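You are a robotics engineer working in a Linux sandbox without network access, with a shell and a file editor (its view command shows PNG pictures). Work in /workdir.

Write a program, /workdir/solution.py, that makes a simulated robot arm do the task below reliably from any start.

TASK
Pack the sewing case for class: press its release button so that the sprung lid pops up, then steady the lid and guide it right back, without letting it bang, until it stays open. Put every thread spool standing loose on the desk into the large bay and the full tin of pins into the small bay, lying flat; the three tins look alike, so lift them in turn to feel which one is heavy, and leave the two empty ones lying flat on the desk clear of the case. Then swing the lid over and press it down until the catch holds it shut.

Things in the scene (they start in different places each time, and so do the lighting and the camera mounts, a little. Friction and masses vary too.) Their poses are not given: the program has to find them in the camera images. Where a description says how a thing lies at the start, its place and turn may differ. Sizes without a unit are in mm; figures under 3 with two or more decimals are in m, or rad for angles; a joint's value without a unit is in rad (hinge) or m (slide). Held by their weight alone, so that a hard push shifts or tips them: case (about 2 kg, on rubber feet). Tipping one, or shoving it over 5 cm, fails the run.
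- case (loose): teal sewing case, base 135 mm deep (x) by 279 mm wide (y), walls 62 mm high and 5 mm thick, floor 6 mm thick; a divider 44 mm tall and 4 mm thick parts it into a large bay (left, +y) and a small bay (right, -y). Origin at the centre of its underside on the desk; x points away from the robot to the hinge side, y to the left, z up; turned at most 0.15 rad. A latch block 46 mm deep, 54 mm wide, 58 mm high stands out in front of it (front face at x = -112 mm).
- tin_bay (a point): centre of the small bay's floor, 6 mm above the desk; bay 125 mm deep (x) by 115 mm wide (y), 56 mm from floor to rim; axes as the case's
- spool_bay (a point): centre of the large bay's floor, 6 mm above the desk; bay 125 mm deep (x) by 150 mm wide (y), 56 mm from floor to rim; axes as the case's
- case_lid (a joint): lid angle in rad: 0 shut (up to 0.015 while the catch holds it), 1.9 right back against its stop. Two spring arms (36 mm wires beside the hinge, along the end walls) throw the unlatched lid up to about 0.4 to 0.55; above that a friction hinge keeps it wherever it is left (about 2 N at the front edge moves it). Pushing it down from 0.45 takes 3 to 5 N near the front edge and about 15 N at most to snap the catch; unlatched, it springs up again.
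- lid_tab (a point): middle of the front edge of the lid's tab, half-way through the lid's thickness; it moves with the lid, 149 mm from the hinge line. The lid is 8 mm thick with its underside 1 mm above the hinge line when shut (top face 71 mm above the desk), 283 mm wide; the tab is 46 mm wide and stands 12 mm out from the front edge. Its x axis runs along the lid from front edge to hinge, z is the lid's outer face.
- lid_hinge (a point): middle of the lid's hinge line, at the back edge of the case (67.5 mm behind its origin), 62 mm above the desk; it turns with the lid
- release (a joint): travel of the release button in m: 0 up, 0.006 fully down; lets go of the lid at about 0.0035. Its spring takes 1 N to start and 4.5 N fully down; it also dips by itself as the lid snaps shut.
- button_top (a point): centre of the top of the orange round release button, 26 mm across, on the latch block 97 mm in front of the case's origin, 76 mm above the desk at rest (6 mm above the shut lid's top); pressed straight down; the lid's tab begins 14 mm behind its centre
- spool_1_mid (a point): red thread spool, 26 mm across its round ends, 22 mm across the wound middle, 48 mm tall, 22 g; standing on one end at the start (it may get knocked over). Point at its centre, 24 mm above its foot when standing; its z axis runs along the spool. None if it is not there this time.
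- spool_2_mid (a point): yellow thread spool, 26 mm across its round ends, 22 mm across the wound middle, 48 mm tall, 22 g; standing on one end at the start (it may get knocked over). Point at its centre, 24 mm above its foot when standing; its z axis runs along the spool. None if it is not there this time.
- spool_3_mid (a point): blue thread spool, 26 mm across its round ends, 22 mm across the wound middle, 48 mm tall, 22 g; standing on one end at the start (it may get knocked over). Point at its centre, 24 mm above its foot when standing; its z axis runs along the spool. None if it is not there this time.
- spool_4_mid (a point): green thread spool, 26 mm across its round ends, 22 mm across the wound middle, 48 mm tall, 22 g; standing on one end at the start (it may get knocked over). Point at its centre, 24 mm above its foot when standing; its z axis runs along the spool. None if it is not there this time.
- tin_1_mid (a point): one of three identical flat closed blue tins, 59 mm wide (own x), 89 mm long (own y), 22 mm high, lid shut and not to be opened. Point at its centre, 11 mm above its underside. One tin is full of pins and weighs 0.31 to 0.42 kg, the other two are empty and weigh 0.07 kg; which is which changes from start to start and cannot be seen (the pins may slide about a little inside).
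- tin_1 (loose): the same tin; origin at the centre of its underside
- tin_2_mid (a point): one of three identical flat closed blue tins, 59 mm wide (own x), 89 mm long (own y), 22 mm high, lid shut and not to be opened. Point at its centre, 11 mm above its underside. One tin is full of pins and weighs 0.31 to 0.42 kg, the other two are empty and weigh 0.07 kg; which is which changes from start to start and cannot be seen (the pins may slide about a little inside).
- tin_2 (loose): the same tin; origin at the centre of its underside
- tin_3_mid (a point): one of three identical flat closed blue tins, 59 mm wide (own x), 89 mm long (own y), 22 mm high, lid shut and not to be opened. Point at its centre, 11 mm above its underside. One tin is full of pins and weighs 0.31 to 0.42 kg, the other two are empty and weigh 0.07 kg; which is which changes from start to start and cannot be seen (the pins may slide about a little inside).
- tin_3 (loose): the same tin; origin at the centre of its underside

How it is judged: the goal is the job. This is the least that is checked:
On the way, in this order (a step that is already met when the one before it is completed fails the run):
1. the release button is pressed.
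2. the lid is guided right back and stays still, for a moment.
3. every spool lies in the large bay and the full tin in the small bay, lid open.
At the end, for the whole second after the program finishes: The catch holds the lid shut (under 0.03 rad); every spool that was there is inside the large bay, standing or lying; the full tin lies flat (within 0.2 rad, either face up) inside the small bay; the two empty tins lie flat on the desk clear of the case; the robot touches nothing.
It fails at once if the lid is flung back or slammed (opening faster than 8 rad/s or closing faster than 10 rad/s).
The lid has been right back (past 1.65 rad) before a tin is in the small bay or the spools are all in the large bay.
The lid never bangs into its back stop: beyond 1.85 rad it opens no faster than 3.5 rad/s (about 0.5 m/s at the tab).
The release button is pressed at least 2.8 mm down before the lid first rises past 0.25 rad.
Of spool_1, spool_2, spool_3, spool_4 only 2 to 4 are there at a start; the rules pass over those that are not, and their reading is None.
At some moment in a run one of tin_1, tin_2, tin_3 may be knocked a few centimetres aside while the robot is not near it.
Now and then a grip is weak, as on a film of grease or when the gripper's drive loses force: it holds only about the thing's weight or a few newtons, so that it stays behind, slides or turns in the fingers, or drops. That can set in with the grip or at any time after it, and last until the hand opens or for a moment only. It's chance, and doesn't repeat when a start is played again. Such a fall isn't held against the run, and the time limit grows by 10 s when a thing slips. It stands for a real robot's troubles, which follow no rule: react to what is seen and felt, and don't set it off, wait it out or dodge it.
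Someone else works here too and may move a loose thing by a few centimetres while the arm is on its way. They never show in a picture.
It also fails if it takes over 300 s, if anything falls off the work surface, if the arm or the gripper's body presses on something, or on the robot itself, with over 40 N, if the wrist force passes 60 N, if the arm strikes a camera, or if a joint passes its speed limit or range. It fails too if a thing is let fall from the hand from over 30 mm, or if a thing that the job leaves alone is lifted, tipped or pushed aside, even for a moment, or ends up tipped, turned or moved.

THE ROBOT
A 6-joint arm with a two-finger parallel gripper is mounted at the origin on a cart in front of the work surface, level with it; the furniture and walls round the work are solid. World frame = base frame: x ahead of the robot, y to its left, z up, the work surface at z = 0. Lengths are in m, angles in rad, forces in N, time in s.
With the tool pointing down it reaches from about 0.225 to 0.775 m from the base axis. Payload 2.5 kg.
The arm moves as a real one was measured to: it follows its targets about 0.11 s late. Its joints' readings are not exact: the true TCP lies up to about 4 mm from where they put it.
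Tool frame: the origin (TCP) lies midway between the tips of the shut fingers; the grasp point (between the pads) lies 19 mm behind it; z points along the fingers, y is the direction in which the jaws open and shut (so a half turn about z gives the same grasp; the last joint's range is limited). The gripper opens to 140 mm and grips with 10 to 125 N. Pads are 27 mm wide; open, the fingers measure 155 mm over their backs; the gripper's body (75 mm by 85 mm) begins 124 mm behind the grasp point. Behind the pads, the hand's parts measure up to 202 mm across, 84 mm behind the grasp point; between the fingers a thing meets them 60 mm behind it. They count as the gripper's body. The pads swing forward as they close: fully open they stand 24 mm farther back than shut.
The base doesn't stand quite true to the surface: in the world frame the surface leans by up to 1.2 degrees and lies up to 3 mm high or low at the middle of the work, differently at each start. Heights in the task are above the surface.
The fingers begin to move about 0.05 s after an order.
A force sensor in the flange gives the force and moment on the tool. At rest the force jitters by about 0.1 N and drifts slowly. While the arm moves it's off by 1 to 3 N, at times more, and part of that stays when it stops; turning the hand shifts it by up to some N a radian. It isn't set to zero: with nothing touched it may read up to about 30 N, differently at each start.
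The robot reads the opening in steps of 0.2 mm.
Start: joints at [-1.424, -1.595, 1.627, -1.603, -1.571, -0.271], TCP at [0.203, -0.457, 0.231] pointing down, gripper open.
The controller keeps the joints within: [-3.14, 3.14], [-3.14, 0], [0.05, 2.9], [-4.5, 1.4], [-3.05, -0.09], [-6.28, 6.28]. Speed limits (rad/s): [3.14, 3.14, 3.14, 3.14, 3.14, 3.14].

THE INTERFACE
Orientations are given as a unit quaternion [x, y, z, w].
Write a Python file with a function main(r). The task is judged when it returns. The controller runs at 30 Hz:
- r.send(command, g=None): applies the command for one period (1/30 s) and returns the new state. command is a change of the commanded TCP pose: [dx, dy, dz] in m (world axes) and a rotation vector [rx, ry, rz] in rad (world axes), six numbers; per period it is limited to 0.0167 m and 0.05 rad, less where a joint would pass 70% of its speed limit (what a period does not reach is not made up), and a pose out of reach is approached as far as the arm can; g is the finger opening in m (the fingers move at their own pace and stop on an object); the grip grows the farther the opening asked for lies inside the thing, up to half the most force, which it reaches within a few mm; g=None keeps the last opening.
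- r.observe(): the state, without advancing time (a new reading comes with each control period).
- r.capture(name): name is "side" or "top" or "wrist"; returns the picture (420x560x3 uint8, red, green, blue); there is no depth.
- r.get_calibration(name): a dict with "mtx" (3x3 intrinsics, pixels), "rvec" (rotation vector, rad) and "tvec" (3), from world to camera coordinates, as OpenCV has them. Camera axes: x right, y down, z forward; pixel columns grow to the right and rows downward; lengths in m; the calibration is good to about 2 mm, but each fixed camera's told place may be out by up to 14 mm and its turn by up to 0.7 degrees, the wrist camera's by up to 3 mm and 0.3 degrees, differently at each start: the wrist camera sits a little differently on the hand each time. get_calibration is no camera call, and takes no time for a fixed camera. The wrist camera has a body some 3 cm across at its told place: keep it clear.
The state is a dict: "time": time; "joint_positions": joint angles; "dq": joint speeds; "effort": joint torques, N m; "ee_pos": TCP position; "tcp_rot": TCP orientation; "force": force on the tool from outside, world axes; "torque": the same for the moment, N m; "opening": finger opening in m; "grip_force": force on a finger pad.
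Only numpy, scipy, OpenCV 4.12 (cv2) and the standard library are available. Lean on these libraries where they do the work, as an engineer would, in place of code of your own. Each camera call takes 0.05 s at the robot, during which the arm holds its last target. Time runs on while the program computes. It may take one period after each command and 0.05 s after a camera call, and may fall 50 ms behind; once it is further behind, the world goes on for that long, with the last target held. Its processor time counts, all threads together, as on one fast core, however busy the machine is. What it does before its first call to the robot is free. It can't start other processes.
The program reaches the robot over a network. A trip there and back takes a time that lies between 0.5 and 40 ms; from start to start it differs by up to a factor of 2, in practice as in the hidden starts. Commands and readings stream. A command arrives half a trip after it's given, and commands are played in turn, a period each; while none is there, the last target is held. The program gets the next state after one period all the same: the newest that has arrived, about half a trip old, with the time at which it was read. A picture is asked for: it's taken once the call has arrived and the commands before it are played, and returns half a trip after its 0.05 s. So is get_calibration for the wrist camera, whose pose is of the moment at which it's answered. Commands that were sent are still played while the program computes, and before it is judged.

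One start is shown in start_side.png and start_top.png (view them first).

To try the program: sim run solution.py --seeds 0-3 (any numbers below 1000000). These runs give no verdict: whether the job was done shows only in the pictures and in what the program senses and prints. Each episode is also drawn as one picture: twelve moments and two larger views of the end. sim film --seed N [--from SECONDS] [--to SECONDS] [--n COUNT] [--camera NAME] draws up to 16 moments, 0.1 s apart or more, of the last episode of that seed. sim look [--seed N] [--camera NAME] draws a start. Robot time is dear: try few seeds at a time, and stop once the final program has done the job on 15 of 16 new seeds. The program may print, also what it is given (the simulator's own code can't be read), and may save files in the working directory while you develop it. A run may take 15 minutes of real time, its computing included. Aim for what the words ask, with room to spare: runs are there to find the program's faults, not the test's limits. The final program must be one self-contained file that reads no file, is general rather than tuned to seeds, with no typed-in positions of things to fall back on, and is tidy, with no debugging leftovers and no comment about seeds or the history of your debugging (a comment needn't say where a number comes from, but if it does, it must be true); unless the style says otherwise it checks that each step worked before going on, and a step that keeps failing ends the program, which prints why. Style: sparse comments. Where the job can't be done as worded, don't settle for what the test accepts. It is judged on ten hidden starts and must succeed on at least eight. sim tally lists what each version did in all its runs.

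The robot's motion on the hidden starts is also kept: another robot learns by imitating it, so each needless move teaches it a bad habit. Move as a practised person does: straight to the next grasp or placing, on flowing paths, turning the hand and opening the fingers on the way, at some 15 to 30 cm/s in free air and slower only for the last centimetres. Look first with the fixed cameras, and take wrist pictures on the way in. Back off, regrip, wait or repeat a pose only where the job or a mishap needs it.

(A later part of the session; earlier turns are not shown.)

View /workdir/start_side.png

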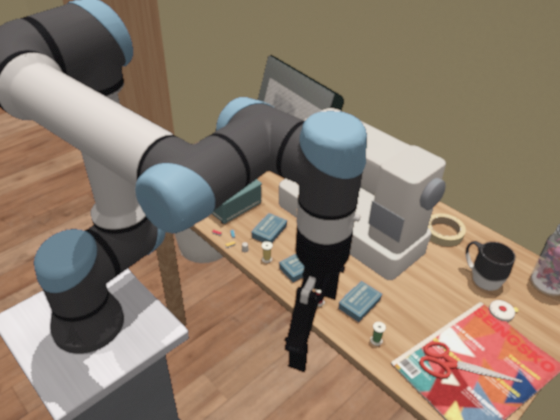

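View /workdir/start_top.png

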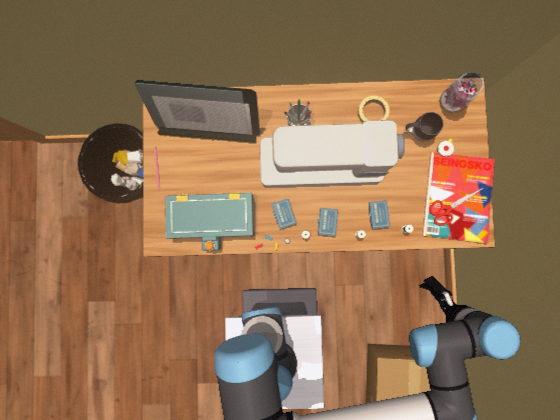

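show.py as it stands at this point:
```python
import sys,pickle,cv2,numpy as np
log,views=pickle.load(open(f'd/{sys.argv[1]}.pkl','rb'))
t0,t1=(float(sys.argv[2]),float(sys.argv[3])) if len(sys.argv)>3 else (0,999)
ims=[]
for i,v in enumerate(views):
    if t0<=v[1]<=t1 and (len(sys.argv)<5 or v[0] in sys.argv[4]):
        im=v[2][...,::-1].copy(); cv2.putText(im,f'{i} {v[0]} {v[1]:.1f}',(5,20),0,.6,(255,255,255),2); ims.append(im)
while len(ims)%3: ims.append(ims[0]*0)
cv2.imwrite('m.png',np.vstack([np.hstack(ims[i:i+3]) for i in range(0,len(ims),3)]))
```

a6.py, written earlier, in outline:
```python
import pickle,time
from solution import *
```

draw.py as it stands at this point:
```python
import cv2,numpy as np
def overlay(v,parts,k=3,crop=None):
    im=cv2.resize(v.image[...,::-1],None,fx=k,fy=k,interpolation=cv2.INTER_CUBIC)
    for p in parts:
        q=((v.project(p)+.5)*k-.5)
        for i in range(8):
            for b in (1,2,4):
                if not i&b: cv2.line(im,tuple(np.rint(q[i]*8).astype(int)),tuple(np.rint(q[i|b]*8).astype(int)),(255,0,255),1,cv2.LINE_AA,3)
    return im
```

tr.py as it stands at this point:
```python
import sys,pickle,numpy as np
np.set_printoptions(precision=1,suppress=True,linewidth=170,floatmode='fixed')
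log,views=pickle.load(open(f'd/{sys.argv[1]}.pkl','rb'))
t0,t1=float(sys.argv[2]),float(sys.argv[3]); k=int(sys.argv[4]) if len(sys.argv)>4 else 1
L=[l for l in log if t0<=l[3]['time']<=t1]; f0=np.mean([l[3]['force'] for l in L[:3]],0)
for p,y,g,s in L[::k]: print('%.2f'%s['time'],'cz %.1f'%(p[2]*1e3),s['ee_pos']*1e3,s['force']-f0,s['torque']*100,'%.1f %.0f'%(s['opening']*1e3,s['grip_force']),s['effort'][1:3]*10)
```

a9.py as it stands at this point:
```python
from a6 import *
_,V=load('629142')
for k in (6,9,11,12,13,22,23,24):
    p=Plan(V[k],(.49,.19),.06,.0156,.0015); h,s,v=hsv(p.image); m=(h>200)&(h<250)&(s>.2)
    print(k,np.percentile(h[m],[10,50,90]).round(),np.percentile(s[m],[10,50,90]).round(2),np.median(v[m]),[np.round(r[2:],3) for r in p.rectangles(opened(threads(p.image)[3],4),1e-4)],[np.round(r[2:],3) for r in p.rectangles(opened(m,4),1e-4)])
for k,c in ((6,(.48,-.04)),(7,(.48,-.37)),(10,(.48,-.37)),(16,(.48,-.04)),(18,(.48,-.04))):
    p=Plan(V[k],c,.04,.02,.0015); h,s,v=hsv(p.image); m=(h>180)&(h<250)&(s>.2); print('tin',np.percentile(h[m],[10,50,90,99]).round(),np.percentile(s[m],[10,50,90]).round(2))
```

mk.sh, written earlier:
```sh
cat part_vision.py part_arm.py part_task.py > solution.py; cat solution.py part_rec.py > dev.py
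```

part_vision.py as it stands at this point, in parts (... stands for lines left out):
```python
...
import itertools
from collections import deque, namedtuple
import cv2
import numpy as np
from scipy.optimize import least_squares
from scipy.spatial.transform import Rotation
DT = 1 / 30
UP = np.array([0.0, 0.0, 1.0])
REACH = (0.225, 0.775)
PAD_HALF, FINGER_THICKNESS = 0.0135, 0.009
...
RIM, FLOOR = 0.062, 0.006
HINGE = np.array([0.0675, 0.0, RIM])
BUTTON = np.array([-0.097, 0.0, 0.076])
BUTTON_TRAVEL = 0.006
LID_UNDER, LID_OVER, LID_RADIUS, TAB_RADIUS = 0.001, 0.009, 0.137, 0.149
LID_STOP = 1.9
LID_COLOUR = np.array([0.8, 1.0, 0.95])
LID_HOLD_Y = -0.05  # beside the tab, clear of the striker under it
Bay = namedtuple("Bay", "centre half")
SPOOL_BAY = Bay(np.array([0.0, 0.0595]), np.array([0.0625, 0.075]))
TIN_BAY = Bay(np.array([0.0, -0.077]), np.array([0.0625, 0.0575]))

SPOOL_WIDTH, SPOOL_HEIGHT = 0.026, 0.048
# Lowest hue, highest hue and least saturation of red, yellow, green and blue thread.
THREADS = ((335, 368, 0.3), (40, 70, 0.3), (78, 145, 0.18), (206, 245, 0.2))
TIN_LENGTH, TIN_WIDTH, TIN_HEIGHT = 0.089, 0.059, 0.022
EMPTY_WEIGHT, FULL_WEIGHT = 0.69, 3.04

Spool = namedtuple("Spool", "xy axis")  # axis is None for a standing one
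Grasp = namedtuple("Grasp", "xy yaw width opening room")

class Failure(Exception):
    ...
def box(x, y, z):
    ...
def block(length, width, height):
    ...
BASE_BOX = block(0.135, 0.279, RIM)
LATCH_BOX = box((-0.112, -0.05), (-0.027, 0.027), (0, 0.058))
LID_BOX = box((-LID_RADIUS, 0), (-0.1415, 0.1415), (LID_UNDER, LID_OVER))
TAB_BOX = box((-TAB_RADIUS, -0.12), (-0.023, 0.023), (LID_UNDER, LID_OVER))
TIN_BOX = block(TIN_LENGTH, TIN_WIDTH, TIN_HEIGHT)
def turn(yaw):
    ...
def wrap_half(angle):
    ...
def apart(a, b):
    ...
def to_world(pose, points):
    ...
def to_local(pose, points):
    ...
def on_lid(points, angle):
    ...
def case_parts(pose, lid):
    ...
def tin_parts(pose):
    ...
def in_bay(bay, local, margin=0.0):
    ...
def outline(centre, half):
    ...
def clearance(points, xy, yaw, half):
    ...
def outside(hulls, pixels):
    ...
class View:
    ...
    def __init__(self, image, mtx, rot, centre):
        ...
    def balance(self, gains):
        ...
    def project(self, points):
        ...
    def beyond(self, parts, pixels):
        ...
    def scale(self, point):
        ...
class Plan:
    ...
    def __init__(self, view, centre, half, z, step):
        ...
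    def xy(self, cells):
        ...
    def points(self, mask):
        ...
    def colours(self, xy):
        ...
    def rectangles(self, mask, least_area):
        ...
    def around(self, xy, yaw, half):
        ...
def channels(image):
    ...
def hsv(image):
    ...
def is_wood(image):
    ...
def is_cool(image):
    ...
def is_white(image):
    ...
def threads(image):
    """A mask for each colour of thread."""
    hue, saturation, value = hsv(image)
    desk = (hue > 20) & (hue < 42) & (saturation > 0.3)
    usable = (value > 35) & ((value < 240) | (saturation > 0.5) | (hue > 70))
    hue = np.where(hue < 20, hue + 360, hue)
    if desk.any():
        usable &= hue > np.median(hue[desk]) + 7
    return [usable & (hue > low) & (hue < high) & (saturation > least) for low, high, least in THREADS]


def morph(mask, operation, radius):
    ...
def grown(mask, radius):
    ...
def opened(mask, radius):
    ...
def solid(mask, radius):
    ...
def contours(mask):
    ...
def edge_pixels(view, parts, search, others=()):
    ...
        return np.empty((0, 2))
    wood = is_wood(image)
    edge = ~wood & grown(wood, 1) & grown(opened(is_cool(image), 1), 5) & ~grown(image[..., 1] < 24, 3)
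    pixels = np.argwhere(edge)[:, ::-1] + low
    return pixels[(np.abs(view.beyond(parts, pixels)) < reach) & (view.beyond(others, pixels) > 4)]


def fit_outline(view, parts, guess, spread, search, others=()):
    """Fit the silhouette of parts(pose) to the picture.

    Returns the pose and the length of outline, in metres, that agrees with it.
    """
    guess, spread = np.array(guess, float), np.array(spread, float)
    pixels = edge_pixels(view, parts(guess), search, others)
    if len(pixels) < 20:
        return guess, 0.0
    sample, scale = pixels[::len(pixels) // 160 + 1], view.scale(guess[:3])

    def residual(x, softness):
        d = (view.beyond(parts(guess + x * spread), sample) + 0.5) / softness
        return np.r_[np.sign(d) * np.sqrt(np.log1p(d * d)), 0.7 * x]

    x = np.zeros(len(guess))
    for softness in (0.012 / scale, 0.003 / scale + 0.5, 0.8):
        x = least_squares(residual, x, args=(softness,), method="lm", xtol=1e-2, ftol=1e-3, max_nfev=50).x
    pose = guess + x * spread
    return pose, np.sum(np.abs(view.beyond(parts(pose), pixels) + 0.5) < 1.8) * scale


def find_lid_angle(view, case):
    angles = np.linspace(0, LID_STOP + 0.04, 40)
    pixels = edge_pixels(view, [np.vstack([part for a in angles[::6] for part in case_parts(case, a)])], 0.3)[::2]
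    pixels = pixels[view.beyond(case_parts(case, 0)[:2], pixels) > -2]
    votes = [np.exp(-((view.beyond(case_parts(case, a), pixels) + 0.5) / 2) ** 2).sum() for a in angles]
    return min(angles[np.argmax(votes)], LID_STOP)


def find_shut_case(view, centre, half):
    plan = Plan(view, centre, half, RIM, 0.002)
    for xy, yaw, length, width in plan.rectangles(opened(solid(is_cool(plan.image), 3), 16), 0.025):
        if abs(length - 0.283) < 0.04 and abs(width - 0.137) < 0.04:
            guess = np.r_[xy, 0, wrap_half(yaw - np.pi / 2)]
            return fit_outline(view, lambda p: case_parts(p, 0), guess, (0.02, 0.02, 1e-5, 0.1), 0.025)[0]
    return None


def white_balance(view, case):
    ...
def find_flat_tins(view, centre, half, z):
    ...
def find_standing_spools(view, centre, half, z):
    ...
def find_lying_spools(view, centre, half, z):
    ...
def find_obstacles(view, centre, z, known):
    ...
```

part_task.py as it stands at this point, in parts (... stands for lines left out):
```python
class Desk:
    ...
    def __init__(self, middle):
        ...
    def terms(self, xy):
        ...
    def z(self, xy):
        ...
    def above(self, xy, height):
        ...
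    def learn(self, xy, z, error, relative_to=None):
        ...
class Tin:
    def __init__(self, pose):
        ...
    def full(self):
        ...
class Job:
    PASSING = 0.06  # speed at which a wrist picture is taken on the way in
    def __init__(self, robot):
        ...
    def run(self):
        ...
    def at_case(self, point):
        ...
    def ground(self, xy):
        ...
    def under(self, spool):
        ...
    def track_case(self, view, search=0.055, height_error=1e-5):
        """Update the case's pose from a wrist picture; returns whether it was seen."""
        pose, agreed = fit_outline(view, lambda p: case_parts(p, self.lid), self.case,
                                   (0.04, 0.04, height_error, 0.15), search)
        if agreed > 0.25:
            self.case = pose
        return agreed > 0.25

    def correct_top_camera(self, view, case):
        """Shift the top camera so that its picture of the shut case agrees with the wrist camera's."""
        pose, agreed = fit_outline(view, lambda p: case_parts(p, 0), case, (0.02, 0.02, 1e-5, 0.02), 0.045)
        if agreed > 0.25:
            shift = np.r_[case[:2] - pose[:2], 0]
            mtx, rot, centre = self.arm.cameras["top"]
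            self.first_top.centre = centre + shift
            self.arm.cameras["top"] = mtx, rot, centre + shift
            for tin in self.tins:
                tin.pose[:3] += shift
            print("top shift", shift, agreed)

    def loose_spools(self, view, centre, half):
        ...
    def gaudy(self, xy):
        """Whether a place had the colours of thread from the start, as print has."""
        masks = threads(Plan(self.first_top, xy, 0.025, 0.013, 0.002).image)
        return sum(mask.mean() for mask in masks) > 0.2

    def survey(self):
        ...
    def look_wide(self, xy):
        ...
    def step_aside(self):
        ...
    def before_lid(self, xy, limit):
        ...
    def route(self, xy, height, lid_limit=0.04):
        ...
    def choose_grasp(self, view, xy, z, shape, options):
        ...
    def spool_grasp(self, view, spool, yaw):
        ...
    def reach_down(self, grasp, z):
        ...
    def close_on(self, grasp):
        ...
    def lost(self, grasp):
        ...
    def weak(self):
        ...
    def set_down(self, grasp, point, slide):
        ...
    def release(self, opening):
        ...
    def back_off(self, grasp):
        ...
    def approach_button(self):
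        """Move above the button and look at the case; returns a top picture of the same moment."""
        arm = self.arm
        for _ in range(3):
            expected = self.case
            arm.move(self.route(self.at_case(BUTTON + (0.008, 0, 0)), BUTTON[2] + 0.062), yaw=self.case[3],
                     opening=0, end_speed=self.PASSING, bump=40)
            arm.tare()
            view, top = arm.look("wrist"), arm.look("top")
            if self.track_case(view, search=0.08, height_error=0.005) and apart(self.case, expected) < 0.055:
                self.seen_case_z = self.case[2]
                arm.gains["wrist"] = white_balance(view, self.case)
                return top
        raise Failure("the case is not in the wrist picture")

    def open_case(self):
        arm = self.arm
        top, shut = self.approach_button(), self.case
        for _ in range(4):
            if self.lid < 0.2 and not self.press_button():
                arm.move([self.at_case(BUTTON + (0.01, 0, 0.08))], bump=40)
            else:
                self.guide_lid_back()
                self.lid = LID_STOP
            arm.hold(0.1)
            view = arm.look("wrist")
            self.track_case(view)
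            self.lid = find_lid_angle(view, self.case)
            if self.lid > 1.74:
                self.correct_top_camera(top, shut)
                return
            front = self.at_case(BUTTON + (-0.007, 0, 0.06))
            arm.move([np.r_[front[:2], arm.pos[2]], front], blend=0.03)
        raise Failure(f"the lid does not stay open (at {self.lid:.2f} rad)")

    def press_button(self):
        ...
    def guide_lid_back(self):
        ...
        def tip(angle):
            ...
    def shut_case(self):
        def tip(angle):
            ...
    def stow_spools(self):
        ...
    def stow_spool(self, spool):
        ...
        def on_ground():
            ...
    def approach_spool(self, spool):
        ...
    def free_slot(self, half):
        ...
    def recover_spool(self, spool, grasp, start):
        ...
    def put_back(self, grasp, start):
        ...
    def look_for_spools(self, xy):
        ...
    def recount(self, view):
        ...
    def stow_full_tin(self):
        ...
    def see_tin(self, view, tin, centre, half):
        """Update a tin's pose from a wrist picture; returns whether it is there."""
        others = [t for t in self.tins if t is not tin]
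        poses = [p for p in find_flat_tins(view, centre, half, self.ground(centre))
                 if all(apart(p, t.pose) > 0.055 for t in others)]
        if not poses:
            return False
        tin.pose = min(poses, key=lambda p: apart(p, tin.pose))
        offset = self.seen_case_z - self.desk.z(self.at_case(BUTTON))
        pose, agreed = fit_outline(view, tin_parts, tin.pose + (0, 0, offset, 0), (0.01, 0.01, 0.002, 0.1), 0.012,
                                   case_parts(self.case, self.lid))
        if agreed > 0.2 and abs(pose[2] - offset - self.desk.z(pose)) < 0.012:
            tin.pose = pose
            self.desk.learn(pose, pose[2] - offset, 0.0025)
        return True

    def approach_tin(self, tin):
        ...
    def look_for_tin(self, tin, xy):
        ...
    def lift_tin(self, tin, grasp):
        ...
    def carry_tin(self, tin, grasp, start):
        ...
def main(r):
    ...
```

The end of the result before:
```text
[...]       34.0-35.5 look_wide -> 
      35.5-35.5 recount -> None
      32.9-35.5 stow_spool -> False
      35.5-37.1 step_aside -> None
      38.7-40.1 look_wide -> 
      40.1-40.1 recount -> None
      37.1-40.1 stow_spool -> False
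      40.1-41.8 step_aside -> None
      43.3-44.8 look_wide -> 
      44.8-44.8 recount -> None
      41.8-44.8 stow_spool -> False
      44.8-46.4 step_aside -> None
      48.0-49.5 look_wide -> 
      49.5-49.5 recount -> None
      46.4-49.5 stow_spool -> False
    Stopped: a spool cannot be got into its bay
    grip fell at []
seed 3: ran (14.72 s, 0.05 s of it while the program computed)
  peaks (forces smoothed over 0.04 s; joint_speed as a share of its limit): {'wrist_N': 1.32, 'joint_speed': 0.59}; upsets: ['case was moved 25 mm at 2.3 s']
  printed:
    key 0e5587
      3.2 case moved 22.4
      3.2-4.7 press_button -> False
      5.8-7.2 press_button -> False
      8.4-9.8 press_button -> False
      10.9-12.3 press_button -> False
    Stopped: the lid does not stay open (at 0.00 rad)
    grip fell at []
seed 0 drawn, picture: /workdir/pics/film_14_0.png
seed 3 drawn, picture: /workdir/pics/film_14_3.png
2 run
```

```bash
cd /workdir; python3 show.py 09eb8e 12 36 wrist; cp m.png m2.png; cat > a10.py <<'E'
from a6 import *
from draw import overlay
log,V=load('0e5587'); area=(0.5,0),(0.275,0.775)
c=find_shut_case(V[0],*area); print(c)
o=[]
for k in (1,3):
  p,n=fit_outline(V[k],lambda p:case_parts(p,0),c,(.04,.04,.005,.15),.08); print(p,n)
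  im=overlay(V[k],case_parts(p,0),2)
  for q in edge_pixels(V[k],case_parts(c,0),.08): im[2*q[1]:2*q[1]+2,2*q[0]:2*q[0]+2]=(0,255,0)
  o.append(im)
cv2.imwrite('m.png',np.vstack(o))
E
python3 a10.py; python3 tr.py 0e5587 3.2 4.9 4
```

View /workdir/m2.png

View /workdir/m.png

```text
[ 0.5333  0.1844 -0.      0.0261]
[0.5128 0.1934 0.0365 0.0263] 0.3888924468695387
[0.5123 0.1952 0.0365 0.0214] 0.345354396091446
3.20 cz 138.0 [444.0 181.8 138.6] [-0.4  0.6 -0.1] [  0.2 -10.9   0.9] 0.0 0 [-250.0 -237.4]
3.33 cz 137.7 [438.3 183.5 137.8] [ 0.7 -0.5  0.1] [ -5.0 -26.1  -0.7] 0.0 0 [-272.3 -194.0]
3.47 cz 130.9 [421.9 187.5 136.9] [-1.0  0.8  0.7] [ 0.8 -3.0 -0.8] 0.0 0 [-151.7 -209.5]
3.60 cz 118.6 [411.0 190.2 127.8] [-1.8  0.7  0.3] [ 0.5 -0.1  0.2] 0.0 0 [-148.5 -255.8]
3.73 cz 113.8 [408.9 190.6 118.2] [-0.7  0.9  0.5] [-0.3 -9.7 -1.2] 0.0 0 [-196.0 -240.1]
3.87 cz 110.8 [408.9 190.6 113.3] [-1.3  0.7 -0.0] [ -3.1 -10.1  -1.0] 0.0 0 [-198.0 -231.1]
4.00 cz 108.7 [408.8 190.6 110.5] [-0.3  0.7  0.5] [-1.9 -9.7 -1.3] 0.0 0 [-193.1 -223.7]
4.13 cz 106.6 [408.8 190.6 108.3] [-0.9  0.1  0.6] [-3.5 -8.8  2.2] 0.0 0 [-192.7 -222.2]
4.27 cz 104.4 [408.8 190.6 106.2] [-0.3  0.8  0.3] [ -2.1 -10.8  -0.5] 0.0 0 [-193.0 -221.5]
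4.40 cz 102.3 [408.8 190.6 104.1] [-1.4  0.0  0.9] [-3.1 -9.7  0.7] 0.0 0 [-193.5 -221.1]
4.53 cz 100.2 [408.8 190.6 101.9] [-1.5  0.1  0.5] [-3.5 -9.5  1.3] 0.0 0 [-193.8 -220.7]
4.67 cz 98.8 [408.8 190.6  99.9] [-0.9  0.9  0.2] [-1.1 -9.3  0.7] 0.0 0 [-197.5 -224.1]
4.80 cz 102.1 [408.8 190.6  99.0] [-1.5  0.9 -0.4] [-1.8 -8.0 -0.7] 0.0 0 [-204.7 -246.8]
```

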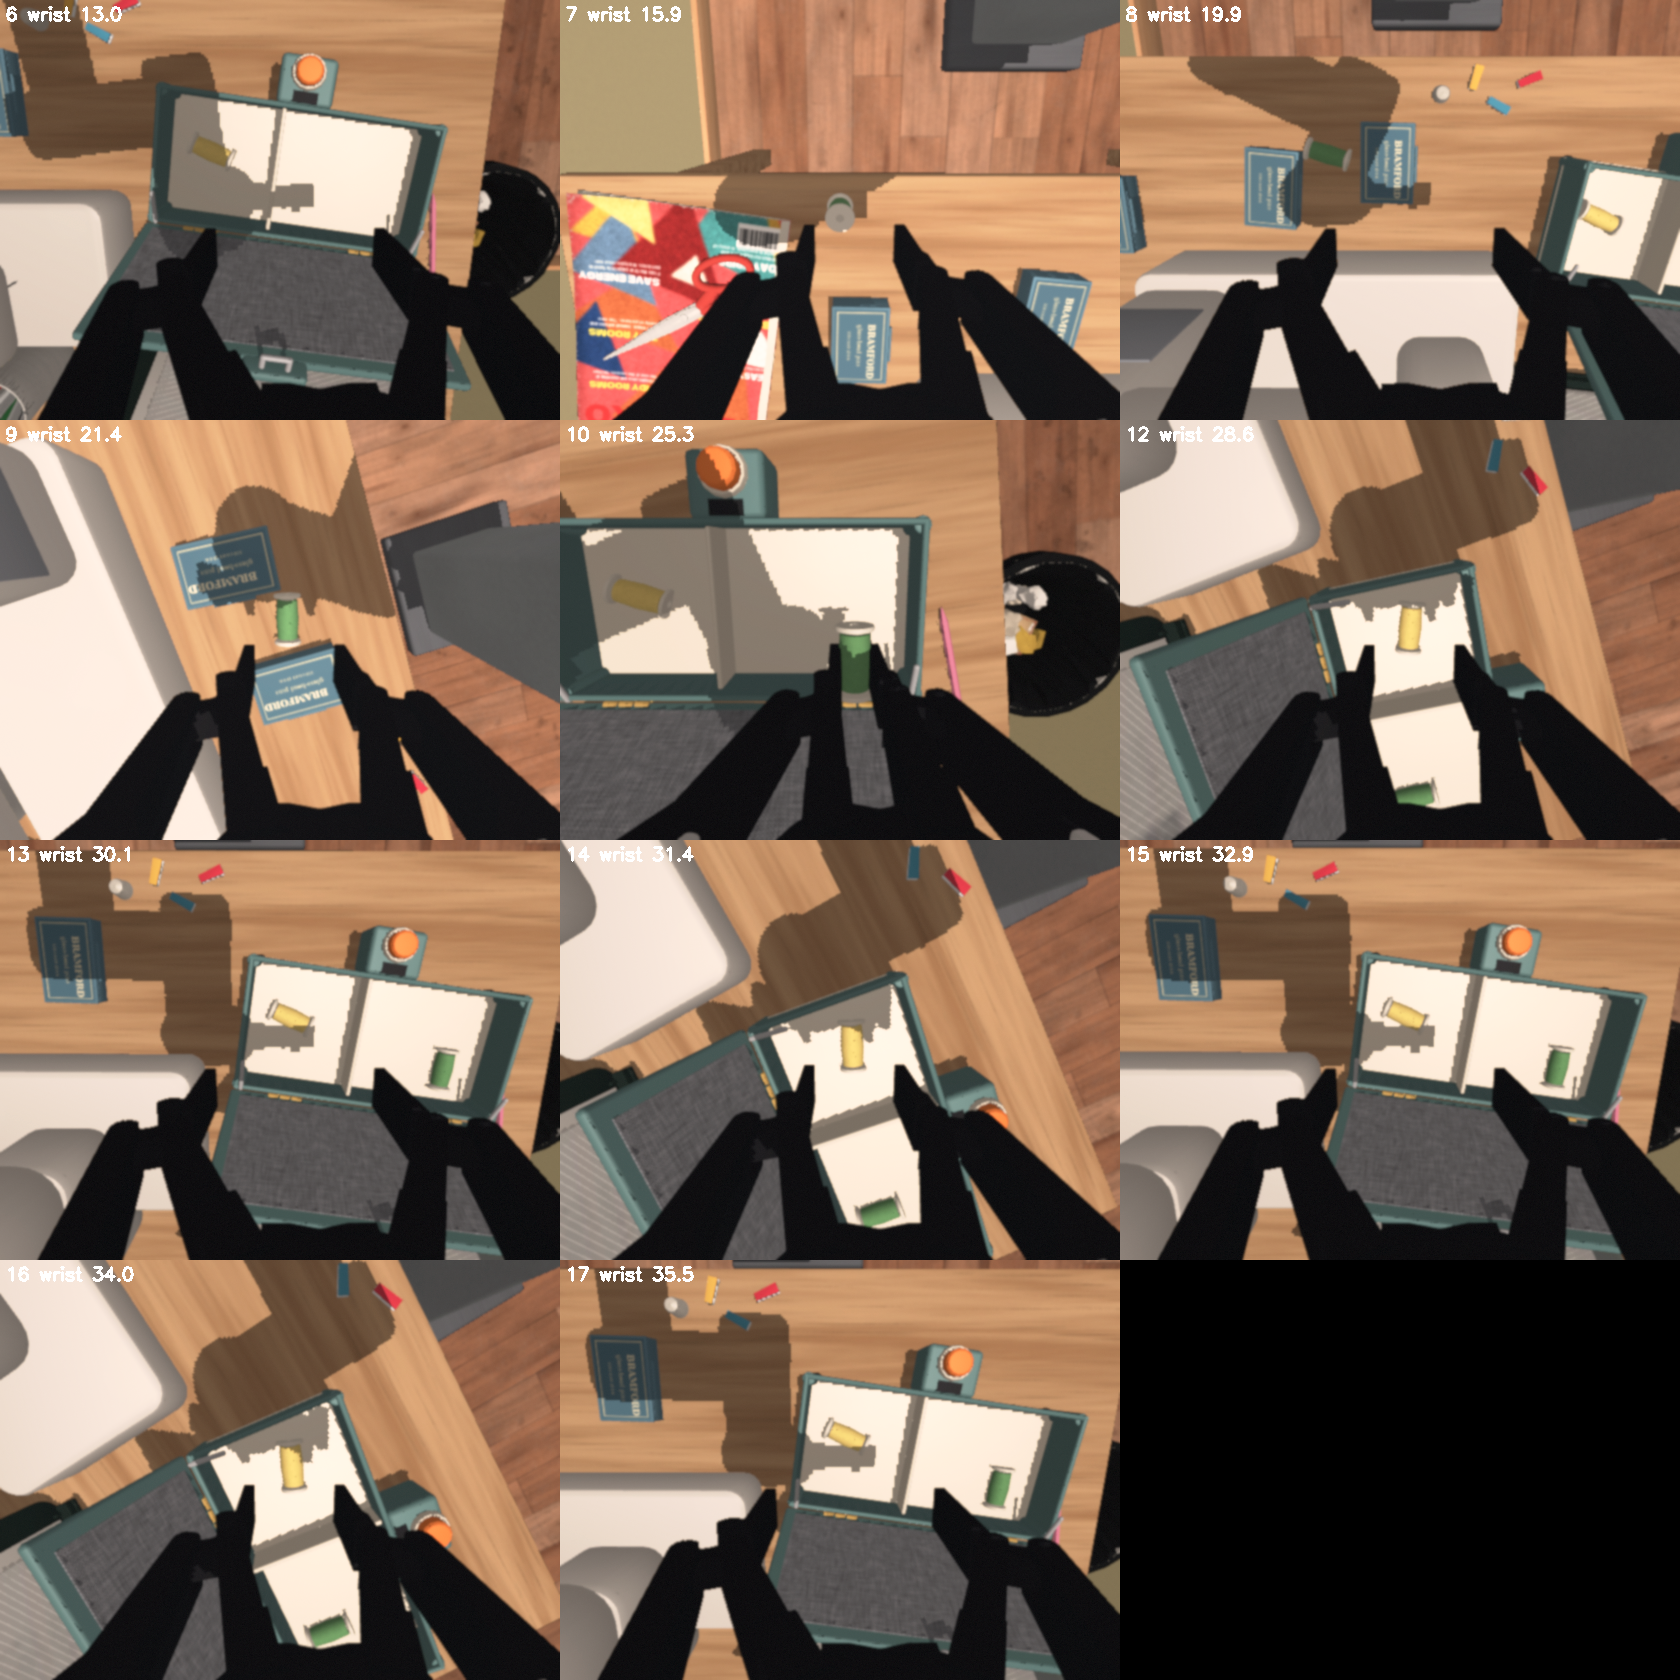

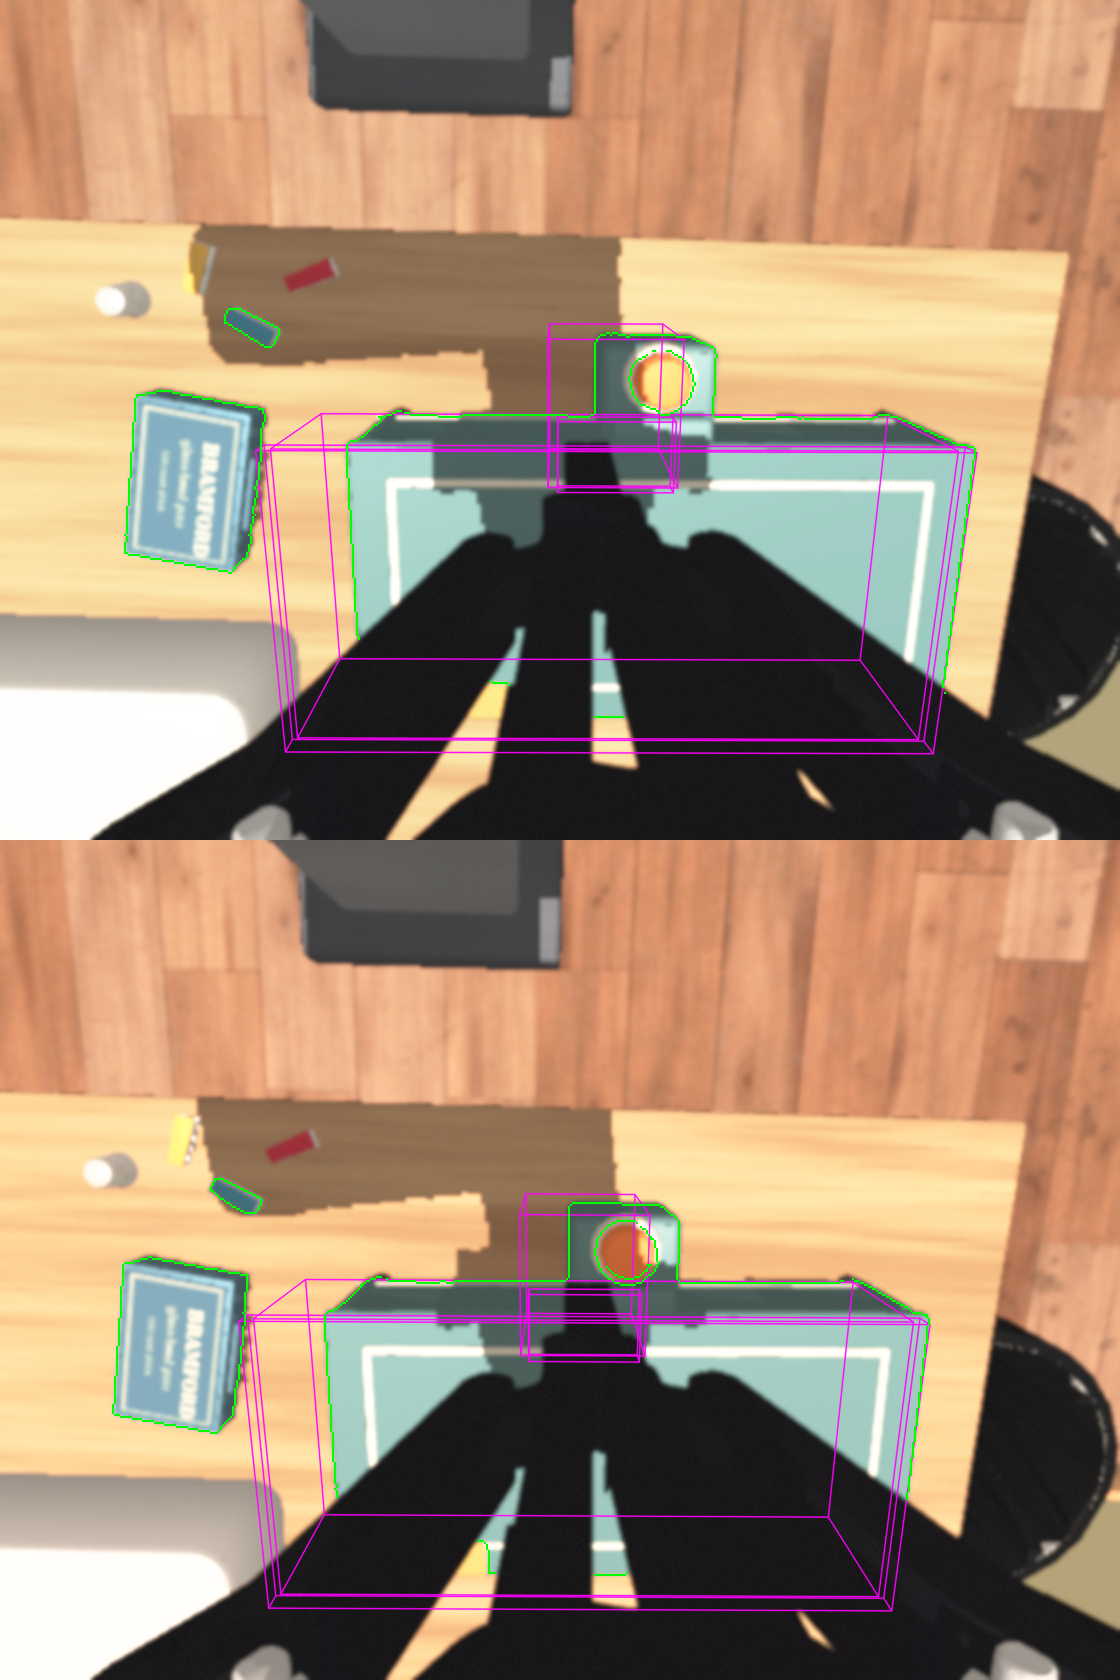

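```bash
cd /workdir; cat > a9.py <<'E'
from a6 import *
_,V=load('09eb8e')
for k in (6,8,10,12,13,14,15,16):
    p=Plan(V[k],(.545,.125),.045,.02,.0015); h,s,v=hsv(p.image); m=(h>33)&(h<70)&(s>.3); w=(h>15)&(h<33)&(s>.3)
    print(k,np.percentile(h[m],[10,50,90]).round(),np.percentile(s[m],[10,50,90]).round(2),np.median(v[m]),[np.round(r[2:],3) for r in p.rectangles(opened(threads(p.image)[1],4),1e-4)],[np.round(r[2:],3) for r in p.rectangles(opened(m,4),1e-4)])
import glob
for f in glob.glob('d/??????.pkl'):
    log,V=load(f[2:8]); out=[]
    for v in V[:6]:
        p=Plan(v,(.45,-.05),(.06,.15),.0,.002); h,s,val=hsv(p.image); w=(h>15)&(h<60)&(s>.28)&(val>60)
        if w.sum()>500: out.append(np.percentile(h[w],[50,97]).round().tolist())
    print(f,out)
E
python3 a9.py
```

```text
6 [39. 41. 41.] [0.39 0.52 0.53] 129.0 [] [array([0.04 , 0.022])]
8 [39. 44. 47.] [0.39 0.49 0.52] 245.0 [] [array([0.04 , 0.021])]
10 [39. 41. 41.] [0.4  0.52 0.53] 133.0 [] [array([0.041, 0.023])]
12 [39. 43. 46.] [0.41 0.5  0.53] 240.0 [] [array([0.041, 0.021])]
13 [38. 42. 45.] [0.38 0.51 0.53] 230.0 [] [array([0.04 , 0.022])]
14 [39. 43. 46.] [0.41 0.5  0.53] 239.0 [] [array([0.042, 0.021])]
15 [38. 42. 45.] [0.39 0.51 0.53] 235.0 [] [array([0.04 , 0.022])]
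16 [39. 42. 46.] [0.41 0.5  0.53] 237.0 [] [array([0.041, 0.022])]
d/0ed593.pkl [[31.0, 33.0]]
d/09eb8e.pkl [[30.0, 32.0], [30.0, 32.0], [29.0, 31.0], [27.0, 28.0], [29.0, 32.0], [27.0, 29.0]]
d/629142.pkl [[31.0, 33.0], [33.0, 40.0], [30.0, 33.0], [28.0, 29.0], [30.0, 33.0], [30.0, 34.0]]
d/bbd74b.pkl [[30.0, 32.0], [29.0, 32.0], [28.0, 29.0], [30.0, 32.0], [30.0, 37.0], [30.0, 37.0]]
d/203592.pkl [[30.0, 33.0], [29.0, 36.0], [30.0, 35.0], [29.0, 30.0], [30.0, 37.0], [30.0, 33.0]]
d/0e5587.pkl [[29.0, 31.0], [38.0, 42.0], [31.0, 33.0], [35.0, 40.0], [35.0, 40.0], [35.0, 40.0]]
d/958193.pkl [[33.0, 39.0], [40.0, 47.0], [26.0, 33.0], [33.0, 39.0], [30.0, 41.0]]
d/4a8e00.pkl [[29.0, 31.0], [31.0, 35.0], [28.0, 29.0], [26.0, 27.0], [28.0, 29.0]]
d/d1c418.pkl [[29.0, 31.0], [38.0, 44.0], [26.0, 28.0], [30.0, 31.0], [30.0, 35.0]]
d/f6c953.pkl [[32.0, 37.0], [33.0, 38.0], [27.0, 30.0], [31.0, 36.0], [36.0, 45.0], [27.0, 28.0]]
d/464177.pkl [[33.0, 38.0], [41.0, 46.0], [28.0, 33.0], [30.0, 34.0], [30.0, 39.0]]
```

```bash
cd /workdir; python3 - <<'E'
def rep(a,b,n=1):
    global s
    assert s.count(a)>=1,a
    s=s.replace(a,b)
s=open('part_vision.py').read()
rep("(40, 70, 0.3)","(35, 70, 0.32)")
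a=s.index("    desk = (hue > 20)"); b=s.index("    return [usable")
s=s[:a]+'''    desk = (hue > 20) & (hue < 36) & (saturation > 0.3)
    desk_hue = np.median(hue[desk]) if desk.any() else 30
    hue = np.where(hue < 20, hue + 360, hue)
    # Overexposed wood turns pale yellow.
    usable = (value > 35) & (hue > desk_hue + 6) & ((value < 235) | (hue > 70) | (hue > 39) & (saturation > 0.43))
'''+s[b:]
a=s.index("def fit_outline"); b=s.index("def find_lid_angle")
s=s[:a]+'''def vote_for_shift(view, parts, pixels, search):
    """The level shift of the parts that brings most of their outline onto the pixels."""
    middle = np.vstack(parts).mean(0)
    scale = view.scale(middle)
    mask = np.zeros(view.image.shape[:2], np.uint8)
    for part in parts:
        cv2.fillConvexPoly(mask, cv2.convexHull(np.rint(view.project(part)).astype(np.int32)), 1)
    model = np.vstack([c[:, 0] for c in contours(mask)] + [np.empty((0, 2))])
    shifts = (pixels[:, None] - model[::len(model) // 200 + 1]).reshape(-1, 2)
    bins = np.arange(-search, search + 0.004, 0.004) / scale
    votes = cv2.GaussianBlur(np.histogram2d(*shifts.T, bins)[0], (3, 3), 0)
    best = bins[list(np.unravel_index(votes.argmax(), votes.shape))] + 0.002 / scale
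    per_metre = (view.project(middle + 0.01 * np.eye(3)[:2]) - view.project(middle)).T / 0.01
    return np.linalg.solve(per_metre, best)


def fit_outline(view, parts, guess, spread, search, others=()):
    """Fit the silhouette of parts(pose) to the picture, within search of the guess.

    Returns the pose and the length of outline, in metres, that agrees with it.
    """
    pose, scale = np.array(guess, float), view.scale(guess[:3])
    pixels = edge_pixels(view, parts(pose), search, others)
    if len(pixels) > 20:
        pose[:2] += vote_for_shift(view, parts(pose), pixels[::len(pixels) // 300 + 1], search)
        pixels = pixels[np.abs(view.beyond(parts(pose), pixels)) * scale < 0.018]
    if len(pixels) <= 20:
        return pose, 0.0
    sample = pixels[::len(pixels) // 160 + 1]

    def residual(x, softness):
        d = (view.beyond(parts(pose + x * spread), sample) + 0.5) / softness
        return np.r_[np.sign(d) * np.sqrt(np.log1p(d * d)), 0.7 * x]

    x = np.zeros(4)
    for softness in (0.004 / scale + 0.5, 0.8):
        x = least_squares(residual, x, args=(softness,), method="lm", xtol=1e-2, ftol=1e-3, max_nfev=60).x
    pose = pose + x * spread
    return pose, np.sum(np.abs(view.beyond(parts(pose), pixels) + 0.5) < 1.8) * scale


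'''+s[b:]
rep("(0.02, 0.02, 1e-5, 0.1), 0.025)","(0.02, 0.02, 1e-5, 0.1), 0.03)")
open('part_vision.py','w').write(s)
s=open('part_task.py').read()
rep('''        masks = threads(Plan(self.first_top, xy, 0.025, 0.013, 0.002).image)
        return sum(mask.mean() for mask in masks) > 0.2''','''        red, _, green, blue = threads(Plan(self.first_top, xy, 0.025, 0.013, 0.002).image)
        return np.mean(red | green | blue) > 0.2''')
rep("(0.04, 0.04, height_error, 0.15)","(0.02, 0.02, height_error, 0.15)")
rep('''        if agreed > 0.25:
            self.case = pose
        return agreed > 0.25
''','''        seen = agreed > 0.25 and abs(pose[2]) < 0.018
        if seen:
            self.case = pose
        return seen
''')
rep('''            if self.lid < 0.2 and not self.press_button():
                arm.move([self.at_case(BUTTON + (0.01, 0, 0.08))], bump=40)
            else:
                self.guide_lid_back()
                self.lid = LID_STOP
            arm.hold(0.1)
''','''            if self.lid < 0.2 and not self.press_button():
                top, shut = self.approach_button(), self.case
                continue
            self.guide_lid_back()
            self.lid = LID_STOP
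            arm.hold(0.1)
''')
rep('''                arm.gains["wrist"] = white''','''                arm.gains["wrist"] *= white''')
open('part_task.py','w').write(s)
E
sh mk.sh; python3 a9.py | head -8; cat > a11.py <<'E'
from a6 import *
import glob
rng=np.random.default_rng(0); area=(0.5,0),(0.275,0.775)
for f in sorted(glob.glob('d/??????.pkl')):
    log,V=load(f[2:8])
    if len(V)<2: continue
    c=find_shut_case(V[0],*area)
    t=time.time(); ref,n=fit_outline(V[1],lambda p:case_parts(p,0),c,(.02,.02,.005,.15),.08); t=time.time()-t
    errs=[]
    for i in range(25):
        a=rng.uniform(0,6.3); g=ref+np.r_[rng.uniform(0,.07)*np.array([np.cos(a),np.sin(a)]),-ref[2],rng.uniform(-.1,.1)]
        p,m=fit_outline(V[1],lambda p:case_parts(p,0),g,(.02,.02,.005,.15),.08); errs.append(apart(p,ref))
    e2=[]
    for v in V[3:]:
        loc=to_local(ref,v.centre)
        if v.centre[2]<.4 and abs(loc[1])<.12 and -.11<loc[0]<-.03 and v is not V[-1] and abs(v.rot[0,1])>.95 and f!='d/0e5587.pkl':
          for i in range(5):
            a=rng.uniform(0,6.3); g=ref+np.r_[rng.uniform(0,.045)*np.array([np.cos(a),np.sin(a)]),0,rng.uniform(-.08,.08)]
            p,m=fit_outline(v,lambda p:case_parts(p,1.88),g,(.02,.02,1e-5,.15),.055); e2.append((apart(p,ref),m))
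    print(f,ref,round(n,2),round(t,3),np.sort(errs)[-3:],len(e2),np.sort(e2,0)[-3:,0] if e2 else '',np.min(e2,0)[1] if e2 else '')
E
python3 a11.py
```

```text
6 [39. 41. 41.] [0.39 0.52 0.53] 129.0 [] [array([0.04 , 0.022])]
8 [39. 44. 47.] [0.39 0.49 0.52] 245.0 [array([0.039, 0.021])] [array([0.04 , 0.021])]
10 [39. 41. 41.] [0.4  0.52 0.53] 133.0 [array([0.04 , 0.023])] [array([0.041, 0.023])]
12 [39. 43. 46.] [0.41 0.5  0.53] 240.0 [array([0.035, 0.014])] [array([0.041, 0.021])]
13 [38. 42. 45.] [0.38 0.51 0.53] 230.0 [array([0.024, 0.013])] [array([0.04 , 0.022])]
14 [39. 43. 46.] [0.41 0.5  0.53] 239.0 [array([0.041, 0.021])] [array([0.042, 0.021])]
15 [38. 42. 45.] [0.39 0.51 0.53] 235.0 [array([0.04 , 0.022])] [array([0.04 , 0.022])]
16 [39. 42. 46.] [0.41 0.5  0.53] 237.0 [array([0.032, 0.015])] [array([0.041, 0.022])]
d/09eb8e.pkl [ 0.558   0.2115  0.0059 -0.1447] 0.7 0.017 [0.0001 0.0001 0.0002] 5 [0.0009 0.0009 0.0009] 0.5277577241512396
d/0e5587.pkl [ 0.5213  0.2166 -0.0002  0.0242] 0.69 0.017 [0.0405 0.0925 0.1118] 0  
d/203592.pkl [ 0.5104  0.2064  0.0023 -0.1263] 0.7 0.014 [0.0004 0.0004 0.0568] 25 [0.0011 0.0011 0.0011] 0.4578742543821473
d/464177.pkl [ 0.4882  0.2617  0.0003 -0.1259] 0.49 0.012 [0.0007 0.0008 0.0008] 30 [0.0022 0.0022 0.0023] 0.5281572338858253
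d/4a8e00.pkl [ 0.4888  0.2672 -0.0018  0.0127] 0.58 0.014 [0.0003 0.0003 0.0004] 25 [0.0018 0.0018 0.0018] 0.5752077291669354
d/629142.pkl [ 0.5079  0.2625 -0.0026  0.082 ] 0.53 0.014 [0.0001 0.0001 0.0001] 15 [0.001  0.0011 0.0016] 0.7140399577238389
d/958193.pkl [ 0.4969  0.2423 -0.0014  0.084 ] 0.67 0.012 [0.0001 0.0001 0.0001] 25 [0.0029 0.0029 0.003 ] 0.5902500932230156
d/bbd74b.pkl [0.5471 0.1701 0.0024 0.1165] 0.67 0.012 [0.0001 0.0001 0.0003] 25 [0.0006 0.0006 0.0006] 0.6399036441546991
d/d1c418.pkl [ 0.4911  0.2142  0.006  -0.048 ] 0.61 0.013 [0.0638 0.0652 0.0655] 30 [0.0026 0.0026 0.0027] 0.4704308709837464
d/f6c953.pkl [0.5749 0.2131 0.002  0.0768] 0.63 0.011 [0.0001 0.0016 0.0017] 25 [0.0021 0.0021 0.0021] 0.5398252691635471
```

```bash
cd /workdir; python3 - <<'E'
def rep(a,b,n=1):
    global s
    assert s.count(a)>=1,a
    s=s.replace(a,b)
s=open('part_vision.py').read()
a=s.index("def vote_for_shift"); b=s.index("def fit_outline")
s=s[:a]+'''def best_shift(view, parts, search):
    """The level shift of the parts that makes them cover the most teal or blue and the least wood."""
    middle = np.vstack(parts).mean(0)
    cell, margin = 0.003 / view.scale(middle), int(search / 0.003)
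    hulls = [view.project(part) / cell for part in parts]
    low = np.vstack(hulls).min(0)
    size = np.ptp(np.vstack(hulls), axis=0).astype(int) + 2
    model = np.zeros(size[::-1], np.float32)
    for points in hulls:
        cv2.fillConvexPoly(model, cv2.convexHull(np.rint(points - low).astype(np.int32)), 1)
    image = cv2.warpAffine(view.image, np.c_[np.eye(2) / cell, margin - low], tuple(size + 2 * margin))
    cover = cv2.matchTemplate(is_cool(image).astype(np.float32) - is_wood(image), model, cv2.TM_CCORR)
    per_metre = (view.project(middle + 0.01 * np.eye(3)[:2]) - view.project(middle)).T / 0.01
    return np.linalg.solve(per_metre, (np.array(cv2.minMaxLoc(cover)[3]) - margin) * cell)


'''+s[b:]
rep('''    pixels = edge_pixels(view, parts(pose), search, others)
    if len(pixels) > 20:
        pose[:2] += vote_for_shift(view, parts(pose), pixels[::len(pixels) // 300 + 1], search)
        pixels = pixels[np.abs(view.beyond(parts(pose), pixels)) * scale < 0.018]
    if len(pixels) <= 20:''','''    if search:
        pose[:2] += best_shift(view, parts(pose), search)
    pixels = edge_pixels(view, parts(pose), 0.02, others)
    if len(pixels) < 20:''')
rep("(0.004 / scale + 0.5, 0.8)","(0.005 / scale + 0.5, 0.8)")
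rep("(hue > 39) & (saturation > 0.43)","(hue > 39) & (saturation > 0.42)")
rep("(hue > desk_hue + 6)","(hue > min(desk_hue, 31) + 6)")
open('part_vision.py','w').write(s)
s=open('part_task.py').read()
rep("(0.01, 0.01, 0.002, 0.1), 0.012,","(0.01, 0.01, 0.002, 0.1), 0,")
open('part_task.py','w').write(s)
E
sh mk.sh; python3 a9.py | head -8; python3 a11.py
```

```text
6 [39. 41. 41.] [0.39 0.52 0.53] 129.0 [array([0.039, 0.022])] [array([0.04 , 0.022])]
8 [39. 44. 47.] [0.39 0.49 0.52] 245.0 [array([0.039, 0.021])] [array([0.04 , 0.021])]
10 [39. 41. 41.] [0.4  0.52 0.53] 133.0 [array([0.04 , 0.023])] [array([0.041, 0.023])]
12 [39. 43. 46.] [0.41 0.5  0.53] 240.0 [array([0.04 , 0.021])] [array([0.041, 0.021])]
13 [38. 42. 45.] [0.38 0.51 0.53] 230.0 [array([0.04 , 0.021])] [array([0.04 , 0.022])]
14 [39. 43. 46.] [0.41 0.5  0.53] 239.0 [array([0.041, 0.021])] [array([0.042, 0.021])]
15 [38. 42. 45.] [0.39 0.51 0.53] 235.0 [array([0.04 , 0.022])] [array([0.04 , 0.022])]
16 [39. 42. 46.] [0.41 0.5  0.53] 237.0 [array([0.041, 0.02 ])] [array([0.041, 0.022])]
d/09eb8e.pkl [ 0.558   0.2115  0.0059 -0.1451] 0.7 0.013 [0.0001 0.0001 0.0001] 5 [0.0009 0.0009 0.0009] 0.6524861386488683
d/0e5587.pkl [ 0.5213  0.2167 -0.0002  0.0246] 0.69 0.014 [0.0001 0.0001 0.0001] 0  
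d/203592.pkl [ 0.5104  0.2064  0.0022 -0.127 ] 0.7 0.013 [0.0001 0.0001 0.0001] 25 [0.001  0.0011 0.0011] 0.5461889908339977
d/464177.pkl [ 0.4879  0.2623  0.0018 -0.126 ] 0.45 0.011 [0.0008 0.0009 0.001 ] 30 [0.0026 0.0029 0.0029] 0.5283485349655522
d/4a8e00.pkl [ 0.4889  0.2672 -0.002   0.0132] 0.58 0.012 [0.0003 0.0003 0.0003] 25 [0.0019 0.0019 0.0019] 0.58891138831728
d/629142.pkl [ 0.5079  0.2626 -0.0026  0.083 ] 0.53 0.013 [0.0002 0.0002 0.0003] 15 [0.001  0.0011 0.0012] 0.7318816683385886
d/958193.pkl [ 0.4969  0.2424 -0.0015  0.0835] 0.67 0.012 [0.0001 0.0001 0.0001] 25 [0.0026 0.0026 0.003 ] 0.5932589505668483
d/bbd74b.pkl [0.5471 0.1701 0.0025 0.1152] 0.68 0.013 [0.0001 0.0001 0.0001] 25 [0.0006 0.0006 0.0006] 0.6477784304705907
d/d1c418.pkl [ 0.4911  0.2142  0.0059 -0.048 ] 0.61 0.012 [0.001 0.001 0.001] 30 [0.0027 0.0027 0.0027] 0.5559708923470681
d/f6c953.pkl [0.5749 0.213  0.0019 0.0769] 0.64 0.012 [0.0001 0.0001 0.0001] 25 [0.0021 0.0021 0.0021] 0.5300595230342325
```

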